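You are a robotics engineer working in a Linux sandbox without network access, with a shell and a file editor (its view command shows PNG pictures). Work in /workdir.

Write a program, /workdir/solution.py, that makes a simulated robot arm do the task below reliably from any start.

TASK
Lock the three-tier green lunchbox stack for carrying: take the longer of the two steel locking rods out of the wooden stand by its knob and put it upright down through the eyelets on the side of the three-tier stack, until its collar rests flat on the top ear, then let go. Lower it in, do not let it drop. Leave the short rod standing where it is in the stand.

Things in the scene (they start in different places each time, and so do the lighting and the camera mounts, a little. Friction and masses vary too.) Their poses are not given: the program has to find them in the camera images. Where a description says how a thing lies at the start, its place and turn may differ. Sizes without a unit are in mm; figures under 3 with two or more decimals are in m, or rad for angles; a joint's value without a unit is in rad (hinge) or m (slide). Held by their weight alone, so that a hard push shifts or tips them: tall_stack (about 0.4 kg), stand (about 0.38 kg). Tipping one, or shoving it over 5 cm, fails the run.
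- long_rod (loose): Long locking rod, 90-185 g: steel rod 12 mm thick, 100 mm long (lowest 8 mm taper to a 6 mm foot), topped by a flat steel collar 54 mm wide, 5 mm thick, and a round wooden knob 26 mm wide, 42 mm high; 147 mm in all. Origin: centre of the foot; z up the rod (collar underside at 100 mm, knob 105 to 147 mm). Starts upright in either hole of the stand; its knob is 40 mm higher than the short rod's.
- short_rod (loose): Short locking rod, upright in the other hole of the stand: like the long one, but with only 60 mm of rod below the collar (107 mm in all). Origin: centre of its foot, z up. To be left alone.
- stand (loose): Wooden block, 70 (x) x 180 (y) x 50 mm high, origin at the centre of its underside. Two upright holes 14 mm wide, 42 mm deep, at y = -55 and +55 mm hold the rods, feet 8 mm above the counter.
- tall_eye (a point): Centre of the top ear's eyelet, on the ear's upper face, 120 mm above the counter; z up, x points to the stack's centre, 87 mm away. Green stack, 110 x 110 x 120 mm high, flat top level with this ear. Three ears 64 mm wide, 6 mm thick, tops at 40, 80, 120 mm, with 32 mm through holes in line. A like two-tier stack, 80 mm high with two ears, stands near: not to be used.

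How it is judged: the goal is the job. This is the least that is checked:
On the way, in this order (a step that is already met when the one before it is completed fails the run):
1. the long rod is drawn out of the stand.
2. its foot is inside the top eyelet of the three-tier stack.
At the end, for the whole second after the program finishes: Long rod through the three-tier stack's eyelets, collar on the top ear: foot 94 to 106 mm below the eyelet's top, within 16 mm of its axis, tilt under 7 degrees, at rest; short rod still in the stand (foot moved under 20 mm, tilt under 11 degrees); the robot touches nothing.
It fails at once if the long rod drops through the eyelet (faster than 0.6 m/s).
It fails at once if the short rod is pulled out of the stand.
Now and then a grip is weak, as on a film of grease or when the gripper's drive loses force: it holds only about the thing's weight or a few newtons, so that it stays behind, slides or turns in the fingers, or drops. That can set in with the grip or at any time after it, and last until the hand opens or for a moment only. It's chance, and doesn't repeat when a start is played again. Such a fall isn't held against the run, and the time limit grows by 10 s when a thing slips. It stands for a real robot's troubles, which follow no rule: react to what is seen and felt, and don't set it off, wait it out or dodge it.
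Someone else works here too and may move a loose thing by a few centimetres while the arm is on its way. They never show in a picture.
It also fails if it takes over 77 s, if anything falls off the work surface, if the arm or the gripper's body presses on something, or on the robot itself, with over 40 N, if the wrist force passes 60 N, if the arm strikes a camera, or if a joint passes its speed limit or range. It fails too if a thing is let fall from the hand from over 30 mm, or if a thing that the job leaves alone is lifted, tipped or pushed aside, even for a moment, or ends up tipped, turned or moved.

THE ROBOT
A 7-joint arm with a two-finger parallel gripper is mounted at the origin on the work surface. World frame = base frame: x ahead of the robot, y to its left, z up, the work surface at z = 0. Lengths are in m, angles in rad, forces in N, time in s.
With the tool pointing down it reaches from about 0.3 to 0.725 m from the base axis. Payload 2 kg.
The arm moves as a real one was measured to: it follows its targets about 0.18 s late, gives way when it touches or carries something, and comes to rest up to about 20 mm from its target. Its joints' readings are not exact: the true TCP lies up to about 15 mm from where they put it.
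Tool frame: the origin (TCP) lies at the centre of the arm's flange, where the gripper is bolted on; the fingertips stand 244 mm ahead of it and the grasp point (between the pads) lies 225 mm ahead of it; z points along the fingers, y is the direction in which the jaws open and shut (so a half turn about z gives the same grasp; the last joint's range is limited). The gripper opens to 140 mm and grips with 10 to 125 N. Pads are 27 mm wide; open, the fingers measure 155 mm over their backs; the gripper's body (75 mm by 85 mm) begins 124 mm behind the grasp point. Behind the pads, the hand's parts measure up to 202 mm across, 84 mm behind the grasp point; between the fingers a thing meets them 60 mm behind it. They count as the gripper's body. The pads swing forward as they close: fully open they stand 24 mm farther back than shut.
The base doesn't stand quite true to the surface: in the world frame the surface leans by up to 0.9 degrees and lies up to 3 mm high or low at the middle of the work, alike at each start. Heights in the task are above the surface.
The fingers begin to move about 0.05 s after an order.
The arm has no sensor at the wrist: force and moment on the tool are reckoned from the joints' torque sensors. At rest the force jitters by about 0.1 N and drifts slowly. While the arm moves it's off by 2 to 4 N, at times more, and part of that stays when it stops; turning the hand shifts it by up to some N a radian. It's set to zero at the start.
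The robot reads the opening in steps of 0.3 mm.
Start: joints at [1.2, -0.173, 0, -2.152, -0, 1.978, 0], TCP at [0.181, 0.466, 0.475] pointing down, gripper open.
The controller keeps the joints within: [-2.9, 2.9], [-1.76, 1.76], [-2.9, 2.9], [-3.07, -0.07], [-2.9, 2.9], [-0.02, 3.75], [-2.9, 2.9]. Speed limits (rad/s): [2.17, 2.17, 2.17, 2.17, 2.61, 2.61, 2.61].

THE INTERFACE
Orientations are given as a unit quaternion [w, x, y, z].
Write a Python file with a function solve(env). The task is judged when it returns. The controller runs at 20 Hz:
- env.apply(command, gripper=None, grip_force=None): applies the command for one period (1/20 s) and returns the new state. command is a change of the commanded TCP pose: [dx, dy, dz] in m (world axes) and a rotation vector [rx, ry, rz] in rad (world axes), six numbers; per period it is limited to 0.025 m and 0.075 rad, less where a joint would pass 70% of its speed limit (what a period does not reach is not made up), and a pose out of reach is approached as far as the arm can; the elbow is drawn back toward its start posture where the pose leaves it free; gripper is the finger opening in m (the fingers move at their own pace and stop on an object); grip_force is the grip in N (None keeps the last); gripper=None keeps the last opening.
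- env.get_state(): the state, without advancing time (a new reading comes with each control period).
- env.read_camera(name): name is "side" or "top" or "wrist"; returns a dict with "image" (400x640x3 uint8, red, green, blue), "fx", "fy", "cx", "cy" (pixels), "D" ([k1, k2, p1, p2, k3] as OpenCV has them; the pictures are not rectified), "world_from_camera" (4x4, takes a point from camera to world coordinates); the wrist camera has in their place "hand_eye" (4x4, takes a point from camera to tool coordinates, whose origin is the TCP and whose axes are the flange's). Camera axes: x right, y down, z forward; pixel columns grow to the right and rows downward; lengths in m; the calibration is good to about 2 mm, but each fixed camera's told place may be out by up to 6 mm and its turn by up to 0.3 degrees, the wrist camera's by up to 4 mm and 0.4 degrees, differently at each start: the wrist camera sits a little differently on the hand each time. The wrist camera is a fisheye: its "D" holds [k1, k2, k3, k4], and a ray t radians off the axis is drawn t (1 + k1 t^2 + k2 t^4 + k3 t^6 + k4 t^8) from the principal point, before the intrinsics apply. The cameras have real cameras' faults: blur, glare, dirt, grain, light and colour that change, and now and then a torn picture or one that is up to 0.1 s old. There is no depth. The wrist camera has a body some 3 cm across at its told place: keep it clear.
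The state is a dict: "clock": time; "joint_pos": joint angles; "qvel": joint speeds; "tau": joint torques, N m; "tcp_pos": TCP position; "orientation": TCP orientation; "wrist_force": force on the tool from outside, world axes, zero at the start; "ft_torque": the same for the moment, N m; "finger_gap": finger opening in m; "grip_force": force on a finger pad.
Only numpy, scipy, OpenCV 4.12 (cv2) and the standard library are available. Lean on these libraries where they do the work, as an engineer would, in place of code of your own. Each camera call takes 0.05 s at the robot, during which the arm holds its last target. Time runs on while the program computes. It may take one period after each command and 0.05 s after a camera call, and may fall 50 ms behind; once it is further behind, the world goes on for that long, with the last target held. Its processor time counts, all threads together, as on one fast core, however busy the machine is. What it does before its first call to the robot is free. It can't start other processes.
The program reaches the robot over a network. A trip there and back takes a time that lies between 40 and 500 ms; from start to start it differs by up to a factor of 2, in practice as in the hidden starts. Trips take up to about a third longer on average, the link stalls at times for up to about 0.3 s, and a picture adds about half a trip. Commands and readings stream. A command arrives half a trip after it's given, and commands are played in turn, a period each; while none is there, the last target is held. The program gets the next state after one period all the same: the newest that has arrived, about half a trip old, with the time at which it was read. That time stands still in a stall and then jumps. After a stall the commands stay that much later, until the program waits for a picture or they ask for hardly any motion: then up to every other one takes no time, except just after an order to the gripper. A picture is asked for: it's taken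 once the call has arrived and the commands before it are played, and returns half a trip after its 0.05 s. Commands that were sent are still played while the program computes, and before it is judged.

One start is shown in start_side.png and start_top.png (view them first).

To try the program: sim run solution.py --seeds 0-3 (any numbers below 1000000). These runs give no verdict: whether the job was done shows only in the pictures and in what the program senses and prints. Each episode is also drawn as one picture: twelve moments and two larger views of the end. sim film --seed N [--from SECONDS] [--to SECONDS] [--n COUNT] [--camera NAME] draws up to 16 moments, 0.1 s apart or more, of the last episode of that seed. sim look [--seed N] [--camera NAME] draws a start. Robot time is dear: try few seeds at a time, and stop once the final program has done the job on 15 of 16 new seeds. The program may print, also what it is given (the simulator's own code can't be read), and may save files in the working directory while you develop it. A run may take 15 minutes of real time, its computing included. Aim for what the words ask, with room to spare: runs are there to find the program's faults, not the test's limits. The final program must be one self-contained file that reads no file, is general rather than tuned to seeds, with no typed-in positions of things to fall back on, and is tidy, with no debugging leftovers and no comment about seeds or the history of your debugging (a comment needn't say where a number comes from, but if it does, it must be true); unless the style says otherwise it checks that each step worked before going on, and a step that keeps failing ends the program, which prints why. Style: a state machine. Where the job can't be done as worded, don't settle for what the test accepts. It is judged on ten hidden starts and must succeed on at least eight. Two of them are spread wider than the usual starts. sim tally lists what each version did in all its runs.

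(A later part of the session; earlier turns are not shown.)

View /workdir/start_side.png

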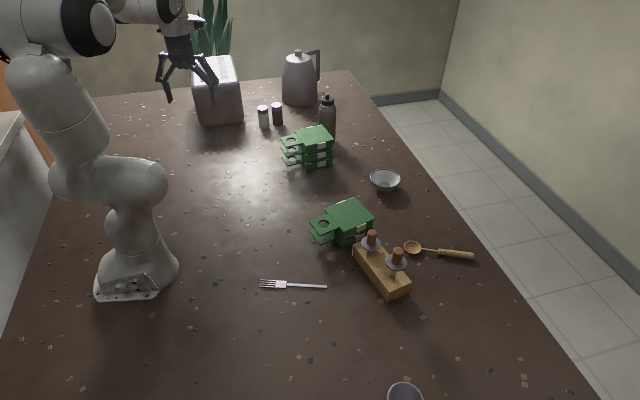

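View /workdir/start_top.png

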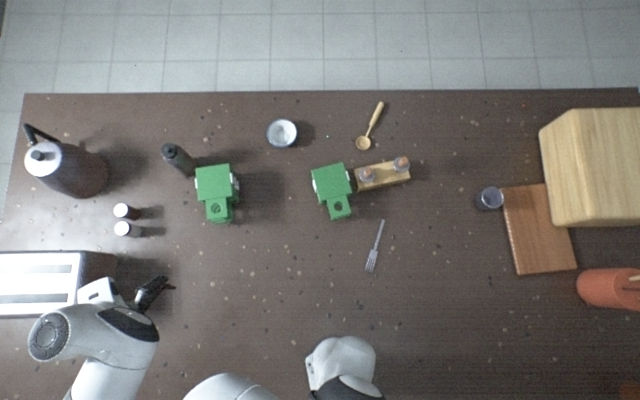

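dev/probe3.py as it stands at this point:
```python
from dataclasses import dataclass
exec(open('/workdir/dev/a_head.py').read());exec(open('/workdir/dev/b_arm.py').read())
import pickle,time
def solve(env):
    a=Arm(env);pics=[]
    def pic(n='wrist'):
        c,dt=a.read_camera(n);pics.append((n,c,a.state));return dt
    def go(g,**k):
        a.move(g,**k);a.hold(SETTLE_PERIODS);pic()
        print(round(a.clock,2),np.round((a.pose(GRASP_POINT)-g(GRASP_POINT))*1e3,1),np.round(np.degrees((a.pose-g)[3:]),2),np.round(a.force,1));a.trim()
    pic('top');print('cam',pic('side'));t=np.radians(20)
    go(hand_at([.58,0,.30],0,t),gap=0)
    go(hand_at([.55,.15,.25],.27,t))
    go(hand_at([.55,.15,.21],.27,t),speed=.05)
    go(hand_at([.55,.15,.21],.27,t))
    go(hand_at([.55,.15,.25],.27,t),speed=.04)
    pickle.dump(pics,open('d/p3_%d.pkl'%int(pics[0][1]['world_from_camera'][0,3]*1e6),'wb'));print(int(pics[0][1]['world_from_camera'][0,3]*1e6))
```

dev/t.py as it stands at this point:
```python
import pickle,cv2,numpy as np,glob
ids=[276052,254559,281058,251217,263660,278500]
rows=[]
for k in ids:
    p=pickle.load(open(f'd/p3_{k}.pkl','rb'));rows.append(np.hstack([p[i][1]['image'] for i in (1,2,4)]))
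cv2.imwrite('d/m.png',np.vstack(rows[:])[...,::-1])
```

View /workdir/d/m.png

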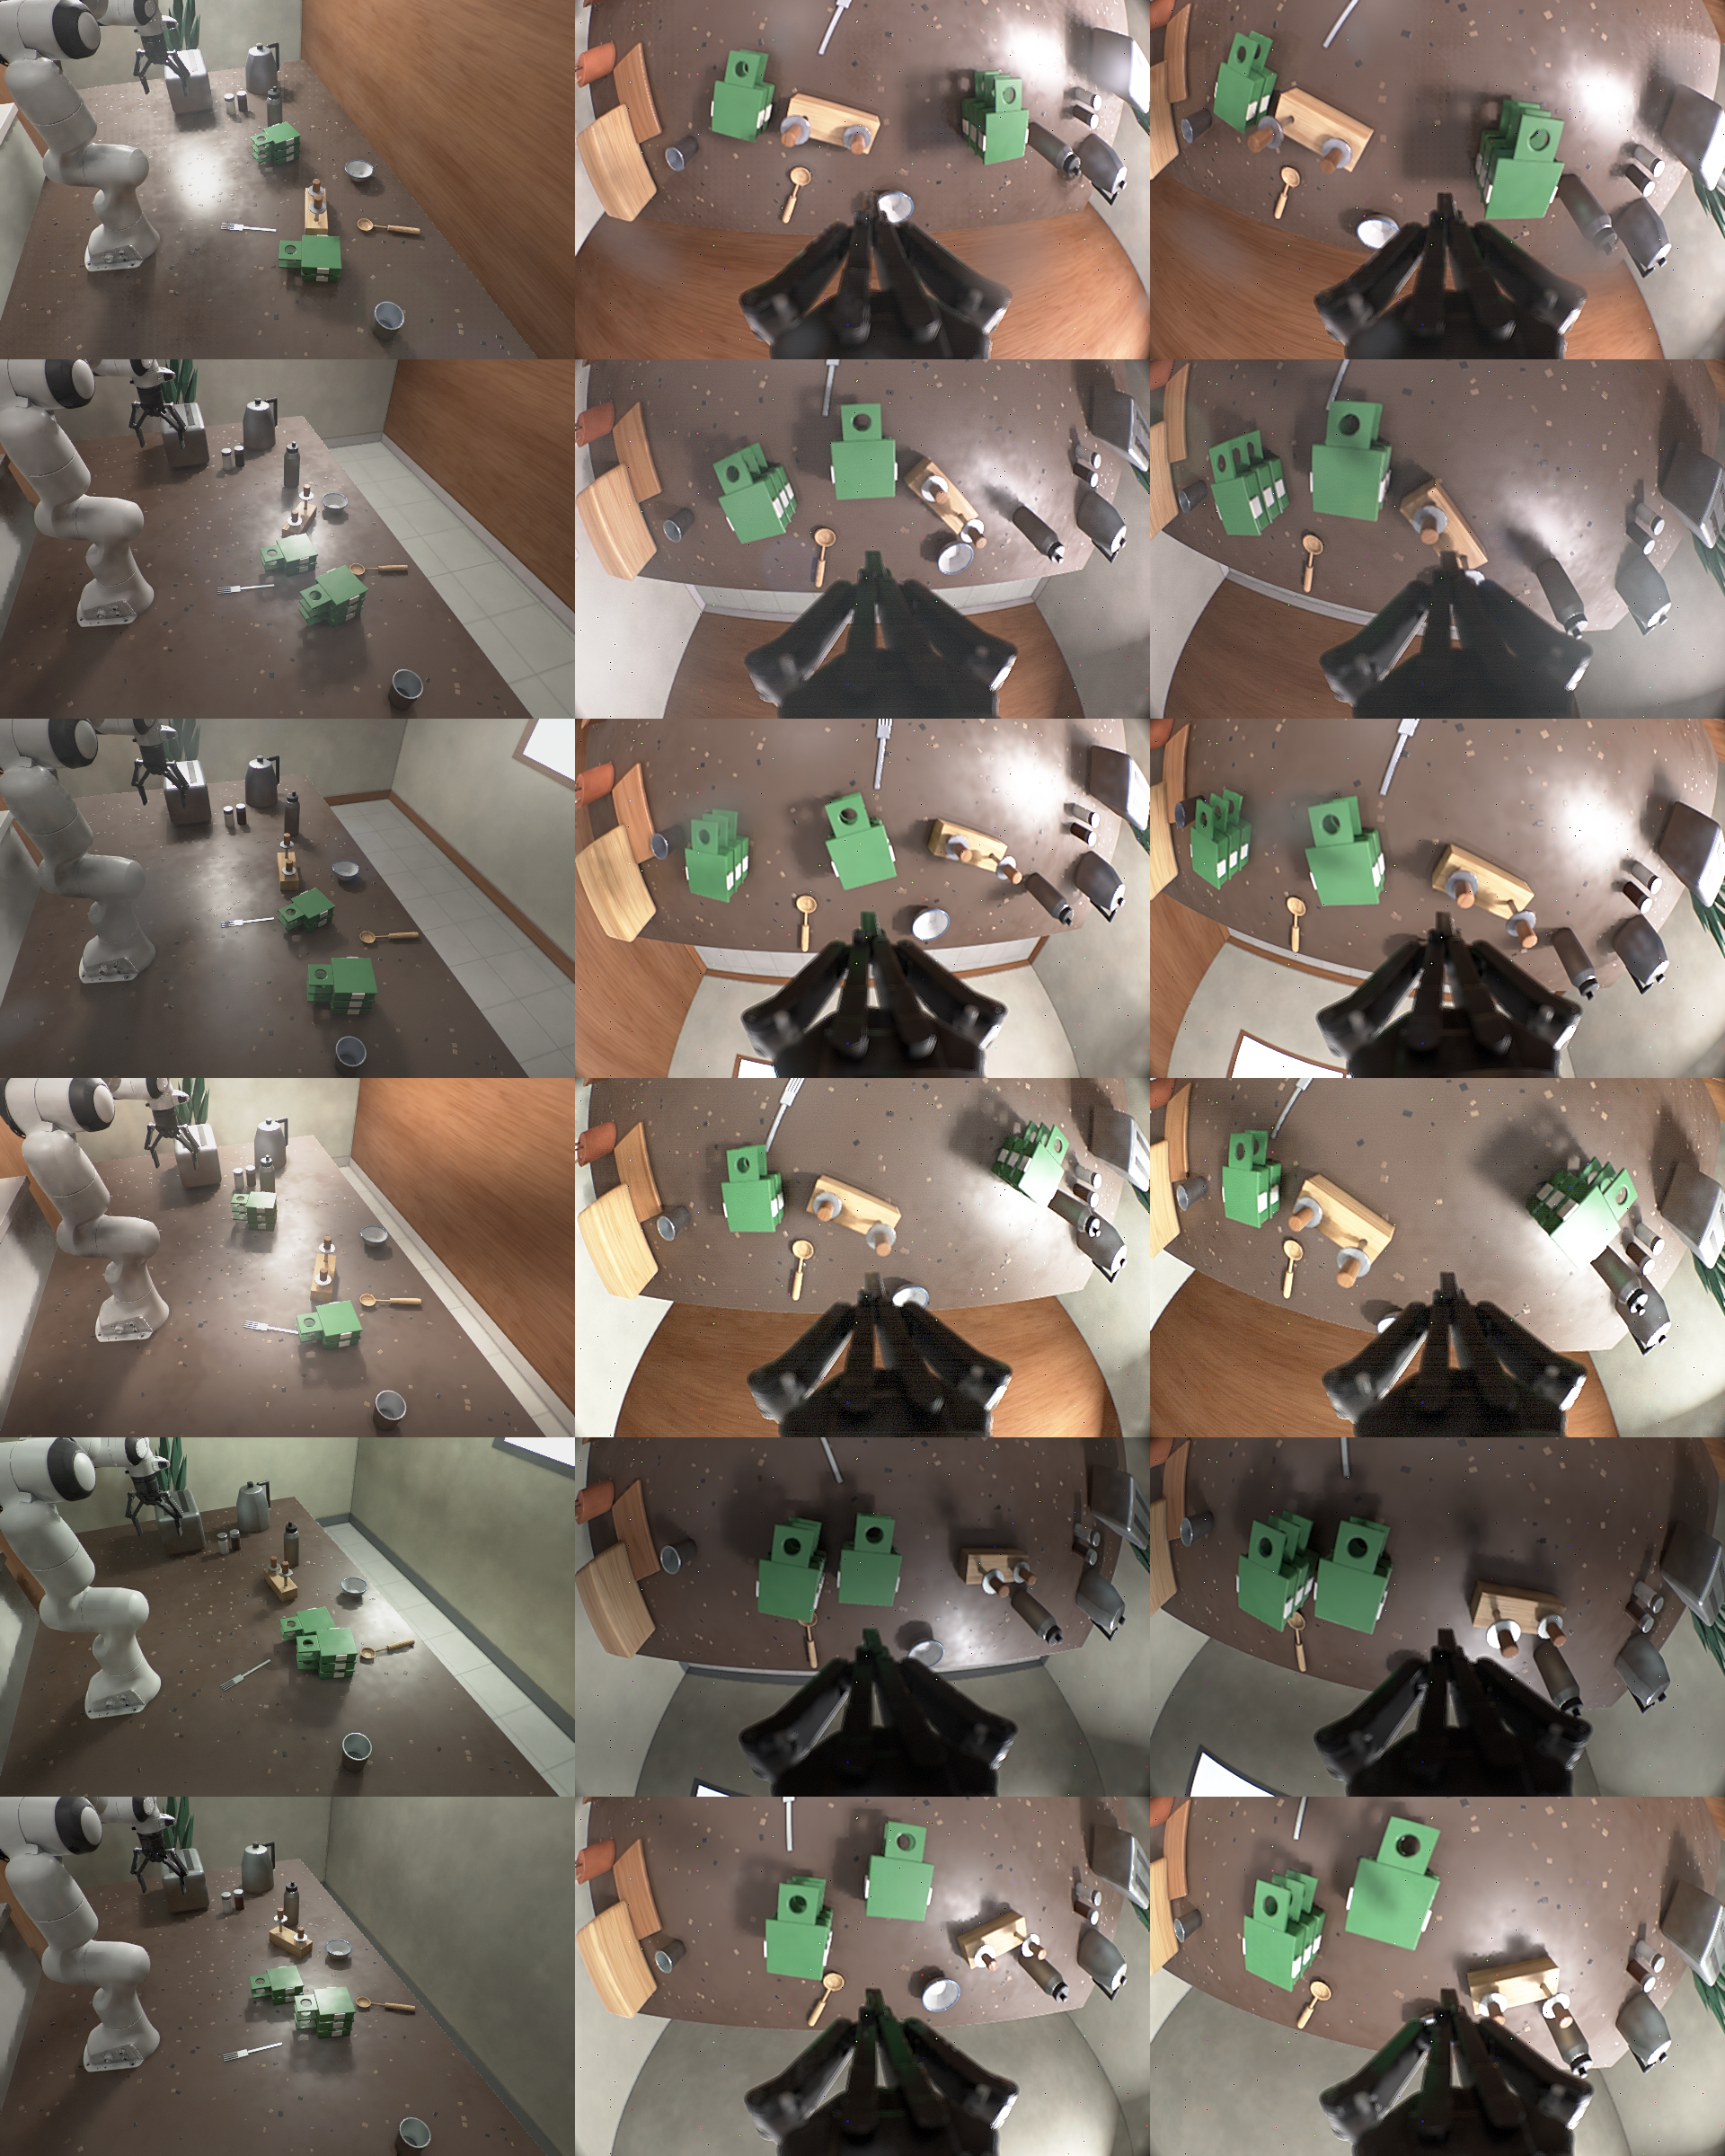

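```bash
cd /workdir; cat > dev/c_vis.py <<'E'
# ---------------------------------------------------------------- outlines
# An outline is an array of rows (point, tangent) in the thing's frame, as seen from the point `eye`.

def polyline(corners, spacing=0.005):
    rows = []
    for a, b in zip(np.array(corners[:-1], float), np.array(corners[1:], float)):
        count = max(1, round(np.linalg.norm(b - a) / spacing))
        rows += [np.r_[a + (b - a) * (i + 0.5) / count, unit(b - a)] for i in range(count)]
    return np.array(rows)


def arc(radius, z, middle=0.0, span=2 * np.pi, spacing=0.003):
    count = max(3, round(radius * span / spacing))
    angle = middle + span * ((np.arange(count) + 0.5) / count - 0.5)
    c, s, zero = np.cos(angle), np.sin(angle), np.zeros(count)
    return np.c_[radius * c, radius * s, zero + z, -s, c, zero]


def behind_rod(points, eye, shaft=LONG_SHAFT, margin=0.0):
    """Which points, given in a rod's frame, that rod hides from `eye`."""
    ray = eye - points
    rise = np.where(np.abs(ray[:, 2]) < 1e-9, 1e-9, ray[:, 2])
    nearest = -np.sum(points[:, :2] * ray[:, :2], 1) / np.sum(ray[:, :2] ** 2, 1)
    hidden = np.zeros(len(points), bool)
    neck = shaft + COLLAR_H
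    for radius, low, high in ((SHAFT_R, TAPER, shaft), (COLLAR_R, shaft, neck),
                              (KNOB_R, neck, neck + KNOB_H)):
        ends = np.sort([(low - margin - points[:, 2]) / rise,
                        (high + margin - points[:, 2]) / rise], axis=0)
        along = np.clip(nearest, np.maximum(ends[0], 0), ends[1])
        miss = np.linalg.norm(points[:, :2] + along[:, None] * ray[:, :2], axis=1)
        hidden |= (ends[1] > 0.002) & (miss < radius + margin)
    return hidden


def rod_outline(eye, shaft=LONG_SHAFT, sunk=0.0):
    """The rod's silhouette and the knob's seat, without the lowest `sunk` of the shaft."""
    near, neck = bearing(eye), shaft + COLLAR_H
    top, side = neck + KNOB_H, np.array([-np.sin(near), np.cos(near), 0])
    facing, averted = (near, near + np.pi) if eye[2] > shaft else (near + np.pi, near)
    parts = [arc(COLLAR_R, shaft, facing, np.pi), arc(COLLAR_R, neck, averted, np.pi),
             arc(KNOB_R, neck, facing, np.pi), arc(KNOB_R, top, averted, np.pi)]
    for way in (side, -side):
        parts.append(polyline([way * KNOB_R + UP * neck, way * KNOB_R + UP * top], 0.004))
        parts.append(polyline([way * SHAFT_R + UP * max(sunk, TAPER), way * SHAFT_R + UP * shaft], 0.004))
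        if not sunk:
            parts.append(polyline([way * FOOT_R, way * SHAFT_R + UP * TAPER], 0.004))
    if not sunk:
        parts.append(arc(FOOT_R, 0, facing, 1.5))
    rows = np.vstack(parts)
    return rows[~behind_rod(rows[:, :3], eye, shaft, -0.0005)]


def standing_rod_outline(eye):
    return rod_outline(eye, sunk=STAND_SIZE[2] - HOLE_FLOOR)


# The stand's frame is turned so that the long rod's hole lies at +y.
LONG_SEAT, SHORT_SEAT = np.array([0, HOLE_Y, HOLE_FLOOR]), np.array([0, -HOLE_Y, HOLE_FLOOR])


def stand_outline(eye):
    x, y, z = STAND_SIZE[0] / 2, STAND_SIZE[1] / 2, STAND_SIZE[2]
    rods = ((LONG_SEAT, LONG_SHAFT), (SHORT_SEAT, SHORT_SHAFT))
    parts = [polyline([(x, y, z), (-x, y, z), (-x, -y, z), (x, -y, z), (x, y, z)], 0.007)]
    parts += [rod_outline(eye - seat, shaft, z - HOLE_FLOOR) + np.r_[seat, 0, 0, 0] for seat, shaft in rods]
    rows = np.vstack(parts)
    for seat, shaft in rods:
        rows = rows[~behind_rod(rows[:, :3] - seat, eye - seat, shaft, -0.0005)]
    return rows


# A stack's frame is that of its top eyelet.
LID_NEAR, LID_FAR = EYE_TO_CENTRE - LID_HALF, EYE_TO_CENTRE + LID_HALF
STACK_TOP = np.array([(-EAR_HALF, EAR_HALF), (LID_NEAR, EAR_HALF), (LID_NEAR, LID_HALF), (LID_FAR, LID_HALF),
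                      (LID_FAR, -LID_HALF), (LID_NEAR, -LID_HALF), (LID_NEAR, -EAR_HALF),
                      (-EAR_HALF, -EAR_HALF), (-EAR_HALF, EAR_HALF)])
STACK_ROWS = np.vstack([polyline(np.c_[STACK_TOP, np.zeros(len(STACK_TOP))]), arc(EYE_R, 0)])


def stack_outline(eye):
    return STACK_ROWS


def shut_fingers_outline(eye):
    """The end of the shut fingers, in the tool frame."""
    x, y, z = -PAD_HALF_WIDTH, 0.0075, FINGERTIP_Z
    return polyline([(x, y, z - 0.035), (x, y, z), (x, -y, z), (x, -y, z - 0.035)], 0.002)


# ---------------------------------------------------------------- pictures

# Mixes of red, green and blue in which the things' edges show best.
COLOUR = np.array([[0.15, 0.3, 0.15], [1.0, -1.0, 0.0], [0.3, 0.7, -1.0]], np.float32)
GREEN = np.array([[-0.6, 1.2, -0.4]], np.float32)


@dataclass
class Fit:
    pose: Pose
    score: float  # how well the outline lies on edges: about 0 by chance, 1 at best


class View:
    """One picture and where it was taken from."""

    def __init__(self, shot, camera):
        self.camera = camera
        self.fisheye = "hand_eye" in shot
        self.matrix = np.array([[shot["fx"], 0, shot["cx"]], [0, shot["fy"], shot["cy"]], [0, 0, 1]])
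        self.distortion = np.array(shot["D"], float)
        image = np.ascontiguousarray(shot["image"])
        if not self.fisheye:
            image = cv2.undistort(image, self.matrix, self.distortion)
        median = cv2.medianBlur(image, 3)
        specks = cv2.absdiff(image, median).max(axis=2, keepdims=True) > 30
        self.image = cv2.GaussianBlur(np.where(specks, median, image).astype(np.float32), (0, 0), 0.7)
        self.clear = np.ones(image.shape[:2], np.uint8)
        self._edges = {}

    def project(self, points):
        local = (np.reshape(points, (-1, 3)) - self.camera.pos) @ self.camera.rot.as_matrix()
        plane = local[:, :2] / np.maximum(local[:, 2:], 1e-3)
        if self.fisheye:
            pixels = cv2.fisheye.distortPoints(plane[None], self.matrix, self.distortion)
        else:
            pixels = plane * np.diag(self.matrix)[:2] + self.matrix[:2, 2]
        return pixels.reshape(np.shape(points)[:-1] + (2,))

    def hide_hand(self, tool, gap):
        """Leave the part of the picture that the gripper fills out of every fit."""
        half, tip = gap / 2, FINGERTIP_Z + 0.004 - 1.25 * gap ** 2
        shape = [(half - 0.003, tip), (half + 0.011, tip), (half + 0.022, tip - 0.050),
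                 (half + 0.052, tip - 0.066), (0.085 + half / 3, 0.100), (0.07, 0.07), (0, 0.07),
                 (0, 0.125), (half * 0.6, 0.125), (half - 0.003, tip - 0.075), (half - 0.003, tip)]
        for way in (1, -1):
            rim = polyline([(-PAD_HALF_WIDTH - 0.002, way * y, z) for y, z in shape])[:, :3]
            cv2.fillPoly(self.clear, [np.round(self.project(tool(rim))).astype(np.int32)], 0)

    @staticmethod
    def sample(image, pixels):
        return cv2.remap(image, pixels.astype(np.float32), None, cv2.INTER_LINEAR)

    def edges(self, mix):
        """The mixed picture, and per pixel its edge's strength times cos and sin of twice its angle."""
        key = mix.tobytes()
        if key not in self._edges:
            mixed = self.image @ mix.T
            dx, dy = (cv2.Sobel(mixed, cv2.CV_32F, *order, scale=1 / 8).reshape(mixed.shape)
                      for order in ((1, 0), (0, 1)))
            xx, yy, xy = (np.einsum("ijk,ijk->ij", a, b) for a, b in ((dx, dx), (dy, dy), (dx, dy)))
            floor = 4 * np.median((xx + yy)[::4, ::4]) + 4
            field = np.dstack([xx - yy, 2 * xy]) * (self.clear / (xx + yy + floor))[..., None]
            self._edges[key] = mixed, field.astype(np.float32), np.sqrt(floor)
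        return self._edges[key]

    def trace(self, outline, pose):
        """The outline's points in the thing's frame, their pixels and their normals in the picture."""
        rows = outline(pose.inv()(self.camera.pos))
        pixels = self.project(pose(rows[:, :3]))
        along = unit(self.project(pose(rows[:, :3] + 0.001 * rows[:, 3:])) - pixels)
        return rows[:, :3], pixels, along[:, ::-1] * [1, -1]

    def scores(self, outline, mix, pose, shifts):
        """The outline's score at `pose`, moved by each of `shifts`."""
        points, _, normals = self.trace(outline, pose)
        thin = 1 if len(shifts) == 1 else 2
        (nx, ny), points = normals[::thin].T, pose(points[::thin])
        field = self.sample(self.edges(mix)[1], self.project(points[None] + shifts[:, None]))
        return (field[..., 0] @ (nx * nx - ny * ny) + field[..., 1] @ (2 * nx * ny)) / len(points)

    def score(self, outline, mix, pose):
        """The score of those parts of the outline that are in sight."""
        in_sight = self.sample(self.clear, self.trace(outline, pose)[1][None]).mean()
        return self.scores(outline, mix, pose, np.zeros((1, 3)))[0] / max(in_sight, 0.6)

    def search(self, outline, mix, poses, shifts, keep=3):
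        """The best few of all `poses` moved by all `shifts`."""
        table = np.array([self.scores(outline, mix, pose, shifts) for pose in poses])
        best = np.argsort(-table.max(axis=1))[:keep]
        return [poses[i].moved(shifts[table[i].argmax()]) for i in best]

    def refine(self, outline, mix, pose, slack, prior=None, reaches=(3, 2, 1.5)):
        """Pull the outline onto the nearest edges. `slack` says how far (one sigma, as a shift and
        a rotation vector) the pose is expected to lie from `prior`."""
        mixed, _, noise = self.edges(mix)
        prior, slack = prior or pose, np.array(slack)
        for reach in reaches:
            points, pixels, normals = self.trace(outline, pose)
            steps = np.arange(-reach - 1, reach + 1.01, 0.25)
            lines = pixels[:, None] + steps[None, :, None] * normals[:, None]
            profile = self.sample(mixed, lines).reshape(len(points), len(steps), -1)
            slope = np.linalg.norm(profile[:, 4:] - profile[:, :-4], axis=2)
            steps, inner = steps[2:-2], slope[:, 1:-1]
            peaks = inner * (inner >= slope[:, 2:]) * (inner >= slope[:, :-2])
            best = np.argmax(peaks * np.exp(-0.5 * (steps[1:-1] / reach) ** 2), axis=1)
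            strength = peaks[np.arange(len(points)), best]
            weight = strength / np.hypot(strength, 2 * noise) * self.sample(self.clear, lines).min(axis=1)
            found = pixels + steps[1:-1][best, None] * normals

            def misses(delta):
                miss = np.sum((self.project(pose.moved(delta)(points)) - found) * normals, axis=1)
                tempered = np.sign(miss) * np.sqrt(np.log1p((miss / (0.35 * reach)) ** 2))
                return np.r_[weight * tempered, (pose.moved(delta) - prior) / slack]

            pose = pose.moved(least_squares(misses, np.zeros(6), x_scale=slack, max_nfev=6).x)
        return Fit(pose, self.score(outline, mix, pose))

    def locate(self, outline, mix, guess, radius, slack, turns=(0,), heights=(0,), spacing=0.003):
        """Search around `guess`, sideways and in turn about the vertical, and refine the best matches."""
        poses = [guess.moved([0, 0, dz, 0, 0, turn]) for turn in turns for dz in heights]
        starts = self.search(outline, mix, poses, grid(radius, spacing), keep=2)
        return max((self.refine(outline, mix, start, slack) for start in starts), key=lambda fit: fit.score)

    def spots(self, feature, shape, height, count):
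        """Poses at which the polygon `shape`, level at `height`, best covers what `feature` marks."""
        cell, half = 0.005, 32
        x, y = np.meshgrid(np.arange(0.10, 0.98, cell), np.arange(-0.68, 0.68, cell), indexing="ij")
        plan = self.sample(feature(self.image) * self.clear, self.project(np.dstack([x, y, 0 * x + height])))
        yaws, table = np.radians(np.arange(0, 360, 10)), []
        for yaw in yaws:
            corners = upright([0, 0, 0], yaw)(np.c_[shape, np.zeros(len(shape))])[:, 1::-1] / cell + half
            inside = cv2.fillPoly(np.zeros((2 * half + 1,) * 2, np.float32),
                                  [np.round(corners * 16).astype(np.int32)], 1, shift=4)
            around = cv2.dilate(inside, np.ones((9, 9))) - inside
            table.append(cv2.matchTemplate(plan, inside / inside.sum() - around / around.sum(), cv2.TM_CCORR))
        x, y = x[half:-half, half:-half], y[half:-half, half:-half]
        best, turn, poses = np.max(table, axis=0), np.argmax(table, axis=0), []
        for _ in range(count):
            at = np.unravel_index(best.argmax(), best.shape)
            poses.append(upright([x[at], y[at], height], yaws[turn[at]]))
            best[np.hypot(x - x[at], y - y[at]) < 0.1] = -np.inf
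        return poses


def grid(radius, spacing):
    steps = np.arange(-round(radius / spacing), round(radius / spacing) + 1) * spacing
    shifts = np.array([(x, y, 0) for x in steps for y in steps])
    return shifts[np.linalg.norm(shifts, axis=1) <= radius + spacing / 2]


def greenness(image):
    red, green, blue = cv2.split(image)
    return np.clip((green - np.maximum(red, blue)) / 25, 0, 1)


def woodiness(image):
    red, green, blue = cv2.split(image)
    return np.clip(np.minimum(red - blue, 1.6 * (green - blue)) / 60, 0, 1)


# ---------------------------------------------------------------- finding the things

ON_COUNTER = (0.03, 0.03, 0.008, 0.012, 0.012, 0.3)
STACK_SHAPE = STACK_TOP - [0.055, 0]
STAND_SHAPE = np.array([(1, 1), (-1, 1), (-1, -1), (1, -1)]) * STAND_SIZE[:2] / 2
SMALL_TURNS = np.radians([-8, -4, 0, 4, 8])


def agreed(views, outline, mix, guess):
    """Fit `guess` in each view in turn. Gives the last view's pose and the mean score."""
    scores = []
    for view in views:
        turns = (0,) if scores else SMALL_TURNS
        start = view.search(outline, mix, [guess.moved([0, 0, 0, 0, 0, t]) for t in turns],
                            grid(0.021, 0.003), keep=1)[0]
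        fit = view.refine(outline, mix, start, (0.01, 0.01, 0.002, 0.005, 0.005, 0.1), reaches=(2,))
        if not scores:
            guess = fit.pose
        scores.append(fit.score)
    return Fit(fit.pose, np.mean(scores))


def find_tall_stack(views):
    """The three-tier stack's eyelet. Both stacks are tried at both heights in all views, the first
    of which must look down on them; only the true heights make the views agree."""
    lead, fits = views[0], []
    for spot in lead.spots(greenness, STACK_SHAPE, (TALL + LOW) / 2, 2):
        eyelet = spot * upright([-0.055, 0, 0])
        ray = (eyelet.pos - lead.camera.pos) / (eyelet.pos - lead.camera.pos)[2]
        fits.append([agreed(views, stack_outline, GREEN, eyelet.moved(ray * (height - eyelet.pos[2])))
                     for height in (TALL, LOW)])
    (first_tall, first_low), (second_tall, second_low) = fits
    lean = first_tall.score + second_low.score - first_low.score - second_tall.score
    return (first_tall if lean > 0 else second_tall), abs(lean)


def find_stand(views):
    """The stand with both rods in it, and by how much that beats every other reading."""
    fits = [agreed(views, stand_outline, COLOUR, spot.moved([0, 0, -STAND_SIZE[2], 0, 0, turn]))
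            for spot in views[0].spots(woodiness, STAND_SHAPE, STAND_SIZE[2], 2) for turn in (0, np.pi)]
    fits.sort(key=lambda fit: -fit.score)
    return fits[0], fits[0].score - fits[1].score


E
cat > dev/lib.py <<'E'
import pickle,glob,time,sys
exec(''.join(open('/workdir/dev/'+f).read() for f in ('a_head.py','b_arm.py','c_vis.py')))
np.set_printoptions(suppress=True,linewidth=200,precision=4)
cv2.setNumThreads(1)
def tool_of(s): return Pose(np.array(s['tcp_pos']),Rotation.from_quat(s['orientation'],scalar_first=True))
def mk(p,hide=True):
    n,c,s=p[:3]
    if n!='wrist': return View(c,from_matrix(c['world_from_camera']))
    v=View(c,tool_of(s)*from_matrix(c['hand_eye']))
    if hide: v.hide_hand(tool_of(s),s['finger_gap'])
    return v
def crop(v,items,size=70,Z=4,mask=False):
    px=[v.trace(o,p)[1] for o,p in items];c=np.round((px[0].min(0)+px[0].max(0))/2).astype(int)-size
    im=cv2.warpAffine(v.image,np.array([[Z,0,-c[0]*Z],[0,Z,-c[1]*Z]],float),(2*size*Z,2*size*Z),flags=cv2.INTER_CUBIC)
    if mask:
        m=cv2.warpAffine(v.clear,np.array([[Z,0,-c[0]*Z],[0,Z,-c[1]*Z]],float),(2*size*Z,2*size*Z));im[m==0,2]+=60
    im=np.clip(im*min(2.5,230/np.percentile(im,98)),0,255).astype(np.uint8)
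    for k,p in enumerate(px):
        for q in p: cv2.circle(im,tuple(np.round((q-c)*Z).astype(int).tolist()),1,[(255,0,255),(0,255,255),(255,255,0)][k%3],-1)
    return im
def sheet(ims,n,f='d/m.png'):
    ims=[cv2.resize(i,ims[0].shape[1::-1]) for i in ims]
    ims+= [ims[0]*0]*(-len(ims)%n)
    cv2.imwrite(f,np.vstack([np.hstack(ims[i:i+n]) for i in range(0,len(ims),n)])[...,::-1])
E
cat > dev/t.py <<'E'
exec(open('dev/lib.py').read())
ims=[]
for k in [276052,254559,281058,251217,263660,278500]:
    p=pickle.load(open(f'd/p3_{k}.pkl','rb'));t0=time.process_time();vs=[mk(x) for x in p[:3]]
    a,ma=find_tall_stack(vs);t1=time.process_time();b,mb=find_stand(vs);t2=time.process_time()
    print(k,a.pose.pos,round(a.score,2),round(ma,2),b.pose.pos,round(b.score,2),round(mb,2),round(t1-t0,2),round(t2-t1,2))
    v=mk(p[4],False);T=tool_of(p[4][2])
    f=v.refine(shut_fingers_outline,COLOUR,v.search(shut_fingers_outline,COLOUR,[T],T.rot.apply(grid(.008,.001)))[0],(.01,.01,.001,1e-4,1e-4,1e-4))
    print('   tip',T.inv()(f.pose(UP*.244))-UP*.244,f.score)
    v.hide_hand(T,0)
    ims+=[crop(vs[2],[(stack_outline,a.pose)],60,3),crop(vs[2],[(stand_outline,b.pose)],60,3),crop(v,[(shut_fingers_outline,f.pose)],30,6,1)]
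sheet(ims,6)
E
OMP_NUM_THREADS=1 python3 dev/t.py
```

View /workdir/d/m.png

```text
276052 [0.4821 0.2624 0.1149] 0.83 0.38 [ 0.5807 -0.0697  0.0048] 0.73 0.36 0.14 0.28
   tip [0.0031 0.0012 0.0001] 0.8400120282885353
254559 [ 0.5211 -0.2386  0.1247] 0.82 0.76 [ 0.6096  0.1868 -0.003 ] 0.3 0.09 0.13 0.27
   tip [ 0.0009 -0.0016 -0.0007] 0.6916195524615474
281058 [ 0.5188 -0.3106  0.124 ] 0.8 0.59 [ 0.5862  0.2398 -0.0045] 0.68 0.32 0.13 0.27
   tip [0.0034 0.003  0.0008] 0.8292111364301107
251217 [0.5015 0.3581 0.1195] 0.23 0.35 [ 0.6014 -0.0243 -0.0004] 0.73 0.42 0.12 0.27
   tip [ 0.0043 -0.0014  0.0005] 0.8364729152570071
263660 [ 0.5238 -0.1228  0.1237] 0.82 0.66 [ 0.5806  0.3109 -0.0054] 0.73 0.45 0.13 0.27
   tip [ 0.0011  0.0003 -0.0001] 0.8948260677062408
278500 [ 0.5222 -0.1127  0.1231] 0.83 0.68 [0.5789 0.3752 0.0005] 0.16 0.02 0.13 0.27
   tip [ 0.0017 -0.0024 -0.0007] 0.8830089009939079
```

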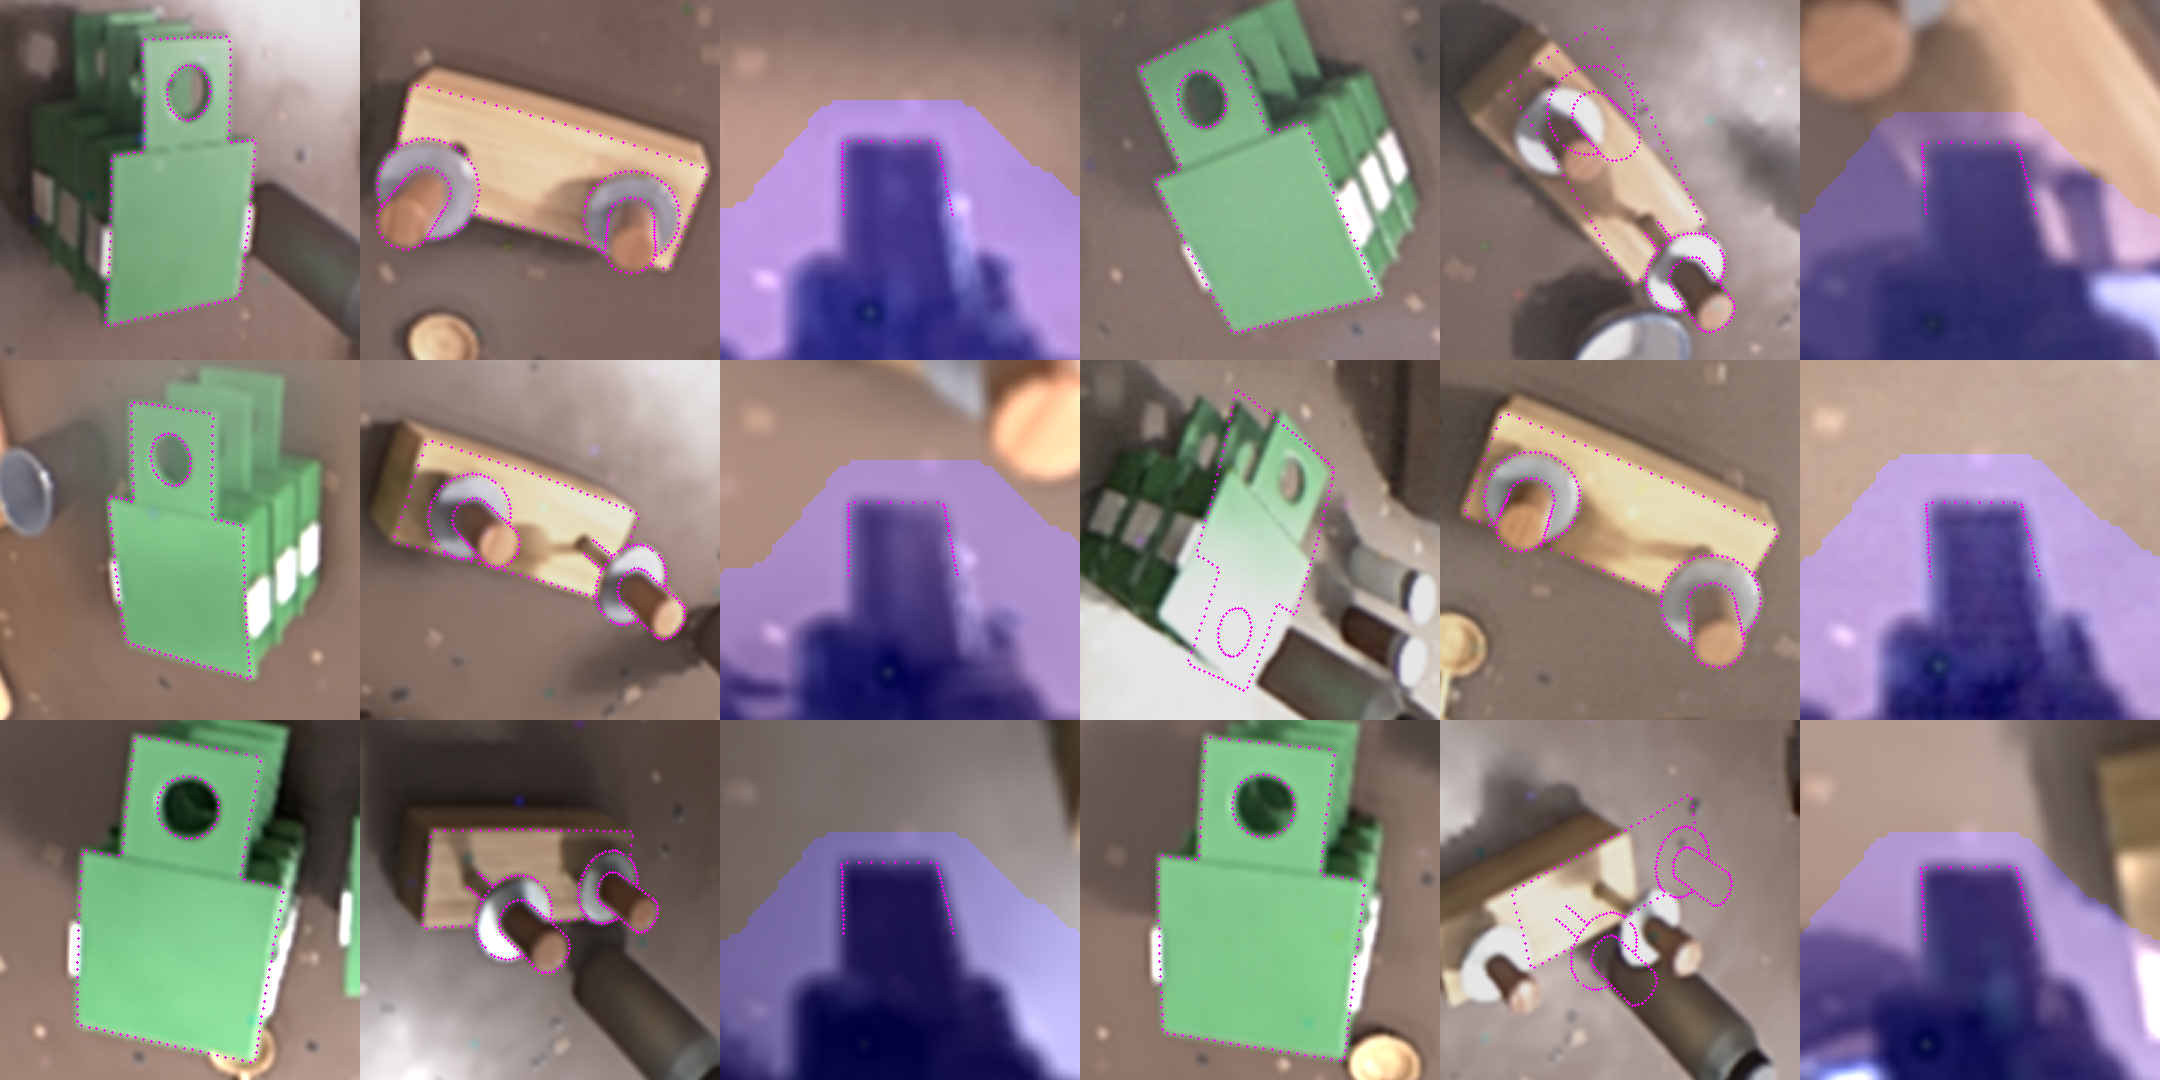

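```bash
cd /workdir; python3 - <<'E'
s=open('dev/c_vis.py').read()
a=s.index('    def spots(');b=s.index('def grid(')
s=s[:a]+'''    def spots(self, feature, height, count):
        """The middles of the strongest hand-sized patches of `feature` within reach, at `height`."""
        cell = 0.005
        x, y = np.meshgrid(np.arange(0.15, 0.95, cell), np.arange(-0.7, 0.7, cell), indexing="ij")
        plan = self.sample(feature(self.image) * self.clear, self.project(np.dstack([x, y, 0 * x + height])))
        patch = cv2.GaussianBlur(plan, (0, 0), 0.035 / cell) - cv2.GaussianBlur(plan, (0, 0), 0.08 / cell)
        patch[(np.hypot(x, y) > 0.82) | (x < 0.25) | (np.abs(y) > 0.55)] = -np.inf
        points = []
        for _ in range(count):
            at = np.unravel_index(patch.argmax(), patch.shape)
            points.append(np.array([x[at], y[at], height]))
            patch[np.hypot(x - x[at], y - y[at]) < 0.1] = -np.inf
        return points


'''+s[b:]
a=s.index('ON_COUNTER =')
s=s[:a]+'''ALL_YAWS = np.radians(np.arange(0, 360, 7.5))


def agreed(views, outline, mix, guess):
    """Fit `guess` in each view in turn. Gives the last view's pose and the mean score."""
    fits = []
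    for view in views:
        start = view.search(outline, mix, [fits[0].pose if fits else guess], grid(0.021, 0.003), keep=1)[0]
        fits.append(view.refine(outline, mix, start, (0.01, 0.01, 0.002, 0.005, 0.005, 0.1), reaches=(2,)))
    return Fit(fits[-1].pose, np.mean([fit.score for fit in fits]))


def find_tall_stack(views):
    """The three-tier stack's eyelet, and the lead of that reading. Each green patch in the first
    view is tried at both stacks' heights; only the true height makes the views agree."""
    lead, fits = views[0], []
    for spot in lead.spots(greenness, (TALL + LOW) / 2, 2):
        turned = [upright(spot, yaw) * upright([-0.065, 0, 0]) for yaw in ALL_YAWS]
        eyelet = lead.search(stack_outline, GREEN, turned, grid(0.048, 0.004), keep=1)[0]
        ray = (eyelet.pos - lead.camera.pos) / (eyelet.pos - lead.camera.pos)[2]
        fits.append([agreed(views, stack_outline, GREEN, eyelet.moved(ray * (height - eyelet.pos[2])))
                     for height in (TALL, LOW)])
    tall, low = max(fits, key=lambda pair: pair[0].score - pair[1].score)
    return tall, tall.score - low.score


def find_stand(views):
    """The stand with both rods in it, and the lead of that reading over one with the rods swapped."""
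    lead, fits = views[0], []
    for spot in lead.spots(woodiness, STAND_SIZE[2], 2):
        turned = [upright(spot * [1, 1, 0], yaw) for yaw in ALL_YAWS]
        stand = lead.search(stand_outline, COLOUR, turned, grid(0.048, 0.004), keep=1)[0]
        fits.append(sorted((agreed(views, stand_outline, COLOUR, stand * upright([0, 0, 0], turn))
                            for turn in (0, np.pi)), key=lambda fit: -fit.score))
    best, swapped = max(fits, key=lambda pair: pair[0].score)
    return best, best.score - swapped.score


'''
s=s.replace('''def standing_rod_outline(eye):
    return rod_outline(eye, sunk=STAND_SIZE[2] - HOLE_FLOOR)
''','''# A pose of the long rod is that of the point in its knob where the grasp point goes.
HOLD = np.array([0.0, 0.0, 0.135])
FOOT, COLLAR = -HOLD, UP * LONG_SHAFT - HOLD


def long_rod_outline(eye, sunk=0.0):
    return rod_outline(eye + HOLD, sunk=sunk) - np.r_[HOLD, 0, 0, 0]


def rod_head_outline(eye):
    return long_rod_outline(eye, sunk=LONG_SHAFT - 0.002)
''')
s=s.replace('''    @staticmethod
    def sample''','''    def hide_rod(self, rod):
        """Leave the part of the picture that the long rod fills out of later fits."""
        neck = LONG_SHAFT + COLLAR_H
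        for radius, heights in ((SHAFT_R, (0, LONG_SHAFT)), (COLLAR_R, (LONG_SHAFT, neck)),
                                (KNOB_R, (neck, neck + KNOB_H))):
            rims = np.vstack([arc(radius + 0.002, z)[:, :3] for z in heights]) - HOLD
            cv2.fillConvexPoly(self.clear, cv2.convexHull(np.round(self.project(rod(rims))).astype(np.int32)), 0)

    @staticmethod
    def sample''')
s=s.replace("(self.clear / (xx + yy + floor))[..., None]","(1 / (xx + yy + floor))[..., None]").replace("* (1 / (xx + yy + floor))","/ (xx + yy + floor)")
s=s.replace("field = self.sample(self.edges(mix)[1], self.project(points[None] + shifts[:, None]))","""pixels = self.project(points[None] + shifts[:, None])
        field = self.sample(self.edges(mix)[1], pixels) * self.sample(self.clear, pixels)[..., None]""")
open('dev/c_vis.py','w').write(s)
E
OMP_NUM_THREADS=1 python3 dev/t.py
cat > dev/d_job.py <<'E'
# ---------------------------------------------------------------- the job

SLANT = np.radians(20)
OPEN_GAP, GRIP = 0.064, 60.0
CARRY_HEIGHT = 0.165  # of the rod's foot
GOOD = 0.42           # least score of a fit that is acted on
ON_COUNTER = (0.03, 0.03, 0.01, 0.012, 0.012, 0.3)
TURNS = np.radians(np.arange(-24, 25, 6))


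class Failure(Exception):
    pass


class Job:
    """Each state is a method that does one step, checks it, and returns the next state."""

    def __init__(self, env):
        self.arm = Arm(env)
        self.camera_shift = np.zeros(3)
        self.stand = self.eyelet = self.rod = self.in_hand = None
        self.setbacks = {}

    def run(self):
        state = self.survey
        while state is not None:
            self.say(state.__name__)
            state = state()

    def say(self, text):
        print(f"{self.arm.clock:5.1f} s  {text}")

    def setback(self, why, state, limit=3):
        self.say(why)
        self.setbacks[why] = self.setbacks.get(why, 0) + 1
        if self.setbacks[why] > limit:
            raise Failure(why)
        return state

    # ---- sensing

    def look_from(self, name):
        shot, _ = self.arm.read_camera(name)
        return View(shot, from_matrix(shot["world_from_camera"]))

    def look(self, hide=True, free=True):
        """A wrist picture with the arm at rest."""
        arm = self.arm
        arm.hold(SETTLE_PERIODS)
        shot, took = arm.read_camera("wrist")
        arm.trip = min(arm.trip, took / 1.5)
        if free:
            arm.trim()
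        view = View(shot, arm.pose * from_matrix(shot["hand_eye"]).moved(self.camera_shift))
        if hide:
            view.hide_hand(arm.pose, arm.gap)
        return view

    def centre_camera(self, view):
        """Find how far the wrist camera sits to one side of its told place, from the shut fingers."""
        tool = self.arm.pose
        start = view.search(shut_fingers_outline, COLOUR, [tool], tool.rot.apply(grid(0.007, 0.001)))[0]
        fit = view.refine(shut_fingers_outline, COLOUR, start, (0.01, 0.01, 0.001, 1e-4, 1e-4, 1e-4))
        if fit.score > 0.6:
            self.camera_shift[1] -= tool.inv()(fit.pose(UP * FINGERTIP_Z))[1]
        DBG('tip', fit.score, self.camera_shift)

    def holding(self):
        return abs(self.arm.gap - 2 * KNOB_R) < 0.005

    def guard(self, limit):
        """A test for moves: has the upward force changed by `limit`, or is the rod gone?"""
        rest, recent, held = self.arm.force[2], [], self.holding()

        def tripped():
            recent.append(self.arm.force[2] - rest)
            return (len(recent) > 2 and np.mean(recent[-3:]) / limit > 1) or (held and not self.holding())
        return tripped

    def see_rod_in_hand(self, view):
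        """Update where the rod sits in the fingers; it may have slid along itself or swung."""
        tool = self.arm.pose
        rod, jaws = tool * self.in_hand, tool.rot.apply([0, 1, 0])
        swung = [rod.moved(np.r_[0, 0, 0, jaws * angle]) for angle in np.radians(np.arange(-24, 25, 3))]
        shifts = np.array([rod.axis * along + np.cross(jaws, rod.axis) * across
                           for along in np.arange(-0.030, 0.013, 0.003) for across in np.arange(-0.008, 0.009, 0.002)])
        slack = (0.003, 0.003, 0.003, 0.1, 0.1, 0.1)
        kept = view.refine(long_rod_outline, COLOUR, rod, slack)
        moved = view.refine(long_rod_outline, COLOUR, view.search(long_rod_outline, COLOUR, swung, shifts, 1)[0], slack)
        fit = moved if moved.score > kept.score + 0.03 else kept
        DBG('inhand', kept.score, moved.score, (tool.inv() * fit.pose).pos * 1e3, tool.inv()(fit.pose(FOOT)) * 1e3, view=view, items=[(long_rod_outline, fit.pose)])
        if fit.score < GOOD:
            return False
        self.in_hand = tool.inv() * fit.pose
        view.hide_rod(fit.pose)
        return True

    def hand_for(self, foot):
        """The tool pose that holds the rod upright with its foot at `foot`, facing away from the base."""
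        rot = hand_at(foot, bearing(foot), SLANT).rot
        rot = Rotation.align_vectors([UP], [rot.apply(self.in_hand.axis)])[0] * rot
        return Pose(foot - rot.apply(self.in_hand(FOOT)), rot)

    @property
    def foot(self):
        return self.arm.pose(self.in_hand(FOOT))

    # ---- states

    def survey(self):
        """Find the stand and the three-tier stack with all three cameras."""
        top, side = self.look_from("top"), self.look_from("side")
        self.arm.move(hand_at([0.58, 0, 0.30], 0, SLANT), speed=0.3, gap=0.0)
        wrist = self.look(hide=False)
        self.centre_camera(wrist)
        wrist.hide_hand(self.arm.pose, 0.0)
        found = []
        for find in (find_stand, find_tall_stack):
            for views in ((top, side, wrist), (wrist, side, top)):
                fit, lead = find(views)
                DBG(find.__name__, fit.pose.pos, fit.score, lead)
                if fit.score > GOOD and lead > 0.08:
                    found.append(fit.pose)
                    break
        if len(found) < 2:
            return self.setback("the stand or the three-tier stack cannot be made out", self.survey)
        self.stand, self.eyelet = found
        return self.approach

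    def approach(self):
        """Hover over the long rod and find it again from close by."""
        knob = self.stand(LONG_SEAT + HOLD)
        self.arm.move(hand_at(knob + UP * 0.075, bearing(knob), SLANT), gap=OPEN_GAP)
        view = self.look()
        fit = view.locate(stand_outline, COLOUR, self.stand, 0.06, ON_COUNTER, TURNS, spacing=0.004)
        DBG('stand', fit.pose.pos, fit.score, view=view, items=[(stand_outline, fit.pose)])
        if fit.score < GOOD:
            return self.setback("the stand is not where it was seen", self.survey)
        self.stand = fit.pose
        self.rod = upright(fit.pose(LONG_SEAT + HOLD))
        if np.linalg.norm((self.rod.pos - knob)[:2]) > 0.015:
            return self.setback("the stand has moved", self.approach)
        return self.reach

    def reach(self):
        """Lower the open fingers around the knob and centre them on it."""
        arm = self.arm
        for _ in range(4):
            goal = hand_at(self.rod.pos, bearing(self.rod.pos), SLANT)
            if not arm.move(goal, speed=0.06, stop=self.guard(6)):
                arm.move(arm.pose.moved(UP * 0.06))
                return self.setback("the fingers met something on the way down", self.approach)
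            view = self.look()
            fit = view.locate(stand_outline, COLOUR, self.stand, 0.008, ON_COUNTER, spacing=0.002)
            head = view.refine(rod_head_outline, COLOUR, upright(fit.pose(LONG_SEAT + HOLD)), (0.003, 0.003, 0.001, 0.03, 0.03, 0.03))
            miss = goal.rot.inv().apply(head.pose.pos - arm.pose(GRASP_POINT))
            DBG('reach', fit.score, head.score, head.pose.pos, fit.pose(LONG_SEAT + HOLD), miss * 1e3, view=view, items=[(rod_head_outline, head.pose), (stand_outline, fit.pose)])
            if min(fit.score, head.score) < GOOD:
                break
            self.stand, self.rod = fit.pose, upright(head.pose.pos)
            if np.all(np.abs(miss) < (0.005, 0.002, 0.004)):
                return self.grip
        arm.move(arm.pose.moved(UP * 0.06))
        return self.setback("the fingers are not centred on the knob", self.approach)

    def grip(self):
        arm = self.arm
        for gap in np.linspace(0.04, 0.02, 8):
            arm.hold(1, gap, GRIP)
        arm.hold(1, 0.0)
        arm.settle()
        DBG('grip', arm.gap, arm.state['grip_force'], arm.force)
        if not self.holding():
            return self.setback("the fingers did not close on the knob", self.let_go)
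        self.in_hand = arm.pose.inv() * self.rod
        return self.draw

    def draw(self):
        """Pull the rod straight up, slowly while it is in its hole."""
        arm = self.arm
        if not arm.move(arm.wanted.moved(UP * 0.05), speed=0.04, stop=self.guard(-7)):
            return self.setback("the rod did not come out of the stand", self.let_go)
        arm.move(arm.wanted.moved(UP * (CARRY_HEIGHT - HOLE_FLOOR - 0.05)), speed=0.12)
        if not (self.see_rod_in_hand(self.look()) and self.holding()):
            return self.setback("the rod is not in the hand", self.let_go)
        return self.carry

    def carry(self):
        foot = np.r_[self.eyelet.pos[:2], CARRY_HEIGHT]
        if not self.arm.move(self.hand_for(foot), speed=0.2, stop=lambda: not self.holding()):
            return self.setback("the rod is not in the hand", self.let_go)
        return self.aim

    def aim(self):
        """Bring the foot just over the eyelet, seeing both in the same pictures."""
        arm = self.arm
        for _ in range(5):
            view = self.look()
            if not self.holding():
                return self.setback("the rod is not in the hand", self.let_go)
            if not self.see_rod_in_hand(view):
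                continue
            fit = view.locate(stack_outline, GREEN, self.eyelet, 0.06, ON_COUNTER, TURNS, spacing=0.004)
            miss = self.foot - fit.pose.pos
            DBG('aim', fit.score, fit.pose.pos, miss * 1e3, np.degrees((arm.pose * self.in_hand).tilt), view=view, items=[(stack_outline, fit.pose)])
            if fit.score < GOOD:
                continue
            self.eyelet = fit.pose
            off = np.linalg.norm(miss[:2])
            if off < 0.004 and miss[2] < 0.025:
                return self.insert
            height = 0.015 if off < 0.02 else 0.04
            arm.move(self.hand_for(self.eyelet.pos + UP * height), speed=0.08, about=self.in_hand(FOOT))
        raise Failure("the foot cannot be lined up with the eyelet")

    def insert(self):
        """Lower the rod until its collar is a little above the ear."""
        arm = self.arm
        for depth, speed in ((0.012, 0.025), (LONG_SHAFT - 0.014, 0.05)):
            goal = self.hand_for(self.eyelet.pos - UP * depth)
            if not arm.move(goal, speed=speed, stop=self.guard(4), steady=True):
                if not self.holding():
                    return self.setback("the rod is not in the hand", self.let_go)
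                arm.move(self.hand_for(self.eyelet.pos + UP * 0.04), speed=0.08)
                return self.setback("the rod met an ear on the way in", self.aim)
        return self.seat

    def seat(self):
        """Creep down until the ear takes the rod's weight."""
        arm = self.arm
        view = self.look()
        self.see_rod_in_hand(view)
        fit = view.locate(stack_outline, GREEN, self.eyelet, 0.008, ON_COUNTER, spacing=0.002)
        DBG('seat', fit.score, fit.pose.pos, (self.foot - fit.pose.pos) * 1e3, view=view, items=[(stack_outline, fit.pose)])
        goal = self.hand_for(self.eyelet.pos - UP * (LONG_SHAFT + 0.005))
        felt = not arm.move(goal, speed=0.01, stop=self.guard(2.5), steady=True)
        arm.settle()
        DBG('seated', felt, (self.foot - self.eyelet.pos) * 1e3, arm.force)
        return self.let_go

    def let_go(self):
        arm = self.arm
        for gap in np.linspace(2 * KNOB_R, OPEN_GAP, 8):
            arm.hold(1, gap)
        arm.hold(4)
        arm.move(arm.wanted.moved(UP * 0.07), speed=0.1)
        return self.inspect

    def inspect(self):
        view = self.look()
        seated = upright(self.eyelet.pos - COLLAR)
        head = view.locate(rod_head_outline, COLOUR, seated, 0.014, (0.01, 0.01, 0.003, 0.05, 0.05, 0.05), spacing=0.002)
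        view.hide_rod(head.pose)
        fit = view.locate(stack_outline, GREEN, self.eyelet, 0.008, ON_COUNTER, spacing=0.002)
        DBG('inspect', head.score, fit.score, (head.pose(COLLAR) - fit.pose.pos) * 1e3, np.degrees(head.pose.tilt), view=view, items=[(stack_outline, fit.pose), (rod_head_outline, head.pose)])
        return None


def solve(env):
    try:
        Job(env).run()
    except Failure as failure:
        print(f"Giving up: {failure}.")
E
cat > dev/e_rec.py <<'E'

import pickle as _pk
_D={'steps':[],'pics':[],'marks':[]}
np.set_printoptions(suppress=True,linewidth=200,precision=4)
def DBG(*a,view=None,items=None):
    print('        ',*[round(float(x),3) if isinstance(x,(float,np.floating)) else (np.round(x,1) if isinstance(x,np.ndarray) and np.abs(x).max()>.9 else x) for x in a])
    if view is not None: _D['marks'].append((a[0],len(_D['pics'])-1,view.clear.copy(),[view.trace(o,p)[1] for o,p in items]))
class _Env:
    def __init__(s,e): s.e=e
    def get_state(s): return s.e.get_state()
    def apply(s,c,g=None,f=None):
        r=s.e.apply(c,g,f);_D['steps'].append((np.array(c),g,r));return r
    def read_camera(s,n):
        c=s.e.read_camera(n);_D['pics'].append((n,c,s.e.get_state(),len(_D['steps'])));return c
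_solve=solve
def solve(env):
    try: _solve(_Env(env))
    finally:
        k=int(_D['pics'][0][1]['world_from_camera'][0,3]*1e6);print('log',k)
        _pk.dump(_D,open('d/r_%d.pkl'%k,'wb'))
E
cat > dev/go.sh <<'E'
cd /workdir; cat dev/a_head.py dev/b_arm.py dev/c_vis.py dev/d_job.py dev/e_rec.py > dev/run.py; sim run dev/run.py --seeds $1 | tee -a d/all.log
E
cat > dev/show.py <<'E'
exec(open('/workdir/dev/lib.py').read())
ims=[]
for k in sys.argv[1:]:
  D=pickle.load(open(f'd/r_{k}.pkl','rb'))
  for name,i,clear,px in D['marks']:
    size,Z=70,3
    c=np.round((px[0].min(0)+px[0].max(0))/2).astype(int)-size;M=np.array([[Z,0,-c[0]*Z],[0,Z,-c[1]*Z]],float)
    im=cv2.warpAffine(D['pics'][i][1]['image'],M,(2*size*Z,)*2,flags=cv2.INTER_CUBIC).astype(float)
    im=np.clip(im*min(2.5,230/np.percentile(im,98)),0,255).astype(np.uint8)
    for j,p in enumerate(px):
        for q in p: cv2.circle(im,tuple(np.round((q-c)*Z).astype(int).tolist()),1,[(255,0,255),(0,255,255)][j%2],-1)
    cv2.putText(im,f'{name} {D["pics"][i][2]["clock"]:.1f}',(5,18),0,.6,(255,255,0),2);ims.append(im)
sheet(ims,5)
E
cat > dev/force.py <<'E'
exec(open('/workdir/dev/lib.py').read())
D=pickle.load(open(f'd/r_{sys.argv[1]}.pkl','rb'));a,b,n=map(float,sys.argv[2:5])
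for i,(c,g,s) in enumerate(D['steps']):
    if a<s['clock']<b and i%n==0: print(round(s['clock'],2),np.round(tool_of(s)(GRASP_POINT)*1e3,1),np.round(s['wrist_force'],1),round(s['finger_gap']*1e3,1),round(s['grip_force'],1))
E
```

```text
276052 [0.482  0.2626 0.1148] 0.83 0.06 [ 0.5806 -0.0698  0.005 ] 0.73 0.34 0.24 0.67
   tip [0.0031 0.0012 0.0001] 0.8400120301938693
254559 [ 0.5211 -0.2385  0.1244] 0.82 0.43 [ 0.6162  0.1765 -0.0015] 0.66 0.35 0.23 0.68
   tip [ 0.0009 -0.0016 -0.0007] 0.6916195570783132
281058 [ 0.5191 -0.3091  0.1249] 0.8 0.42 [ 0.5861  0.2392 -0.0043] 0.68 0.46 0.24 0.71
   tip [0.0034 0.003  0.0008] 0.8292111352524434
251217 [0.4844 0.3254 0.1196] 0.27 0.04 [ 0.6013 -0.0242 -0.0002] 0.73 0.42 0.23 0.67
   tip [ 0.0043 -0.0014  0.0005] 0.8364728955941442
263660 [ 0.5237 -0.1228  0.1239] 0.82 0.34 [ 0.5808  0.311  -0.0056] 0.73 0.48 0.23 0.66
   tip [ 0.0011  0.0003 -0.0001] 0.8948260655140043
278500 [ 0.5223 -0.1127  0.1229] 0.83 0.33 [ 0.6154  0.3171 -0.0004] 0.67 0.46 0.24 0.65
   tip [ 0.0017 -0.0024 -0.0007] 0.8830088942081041
```

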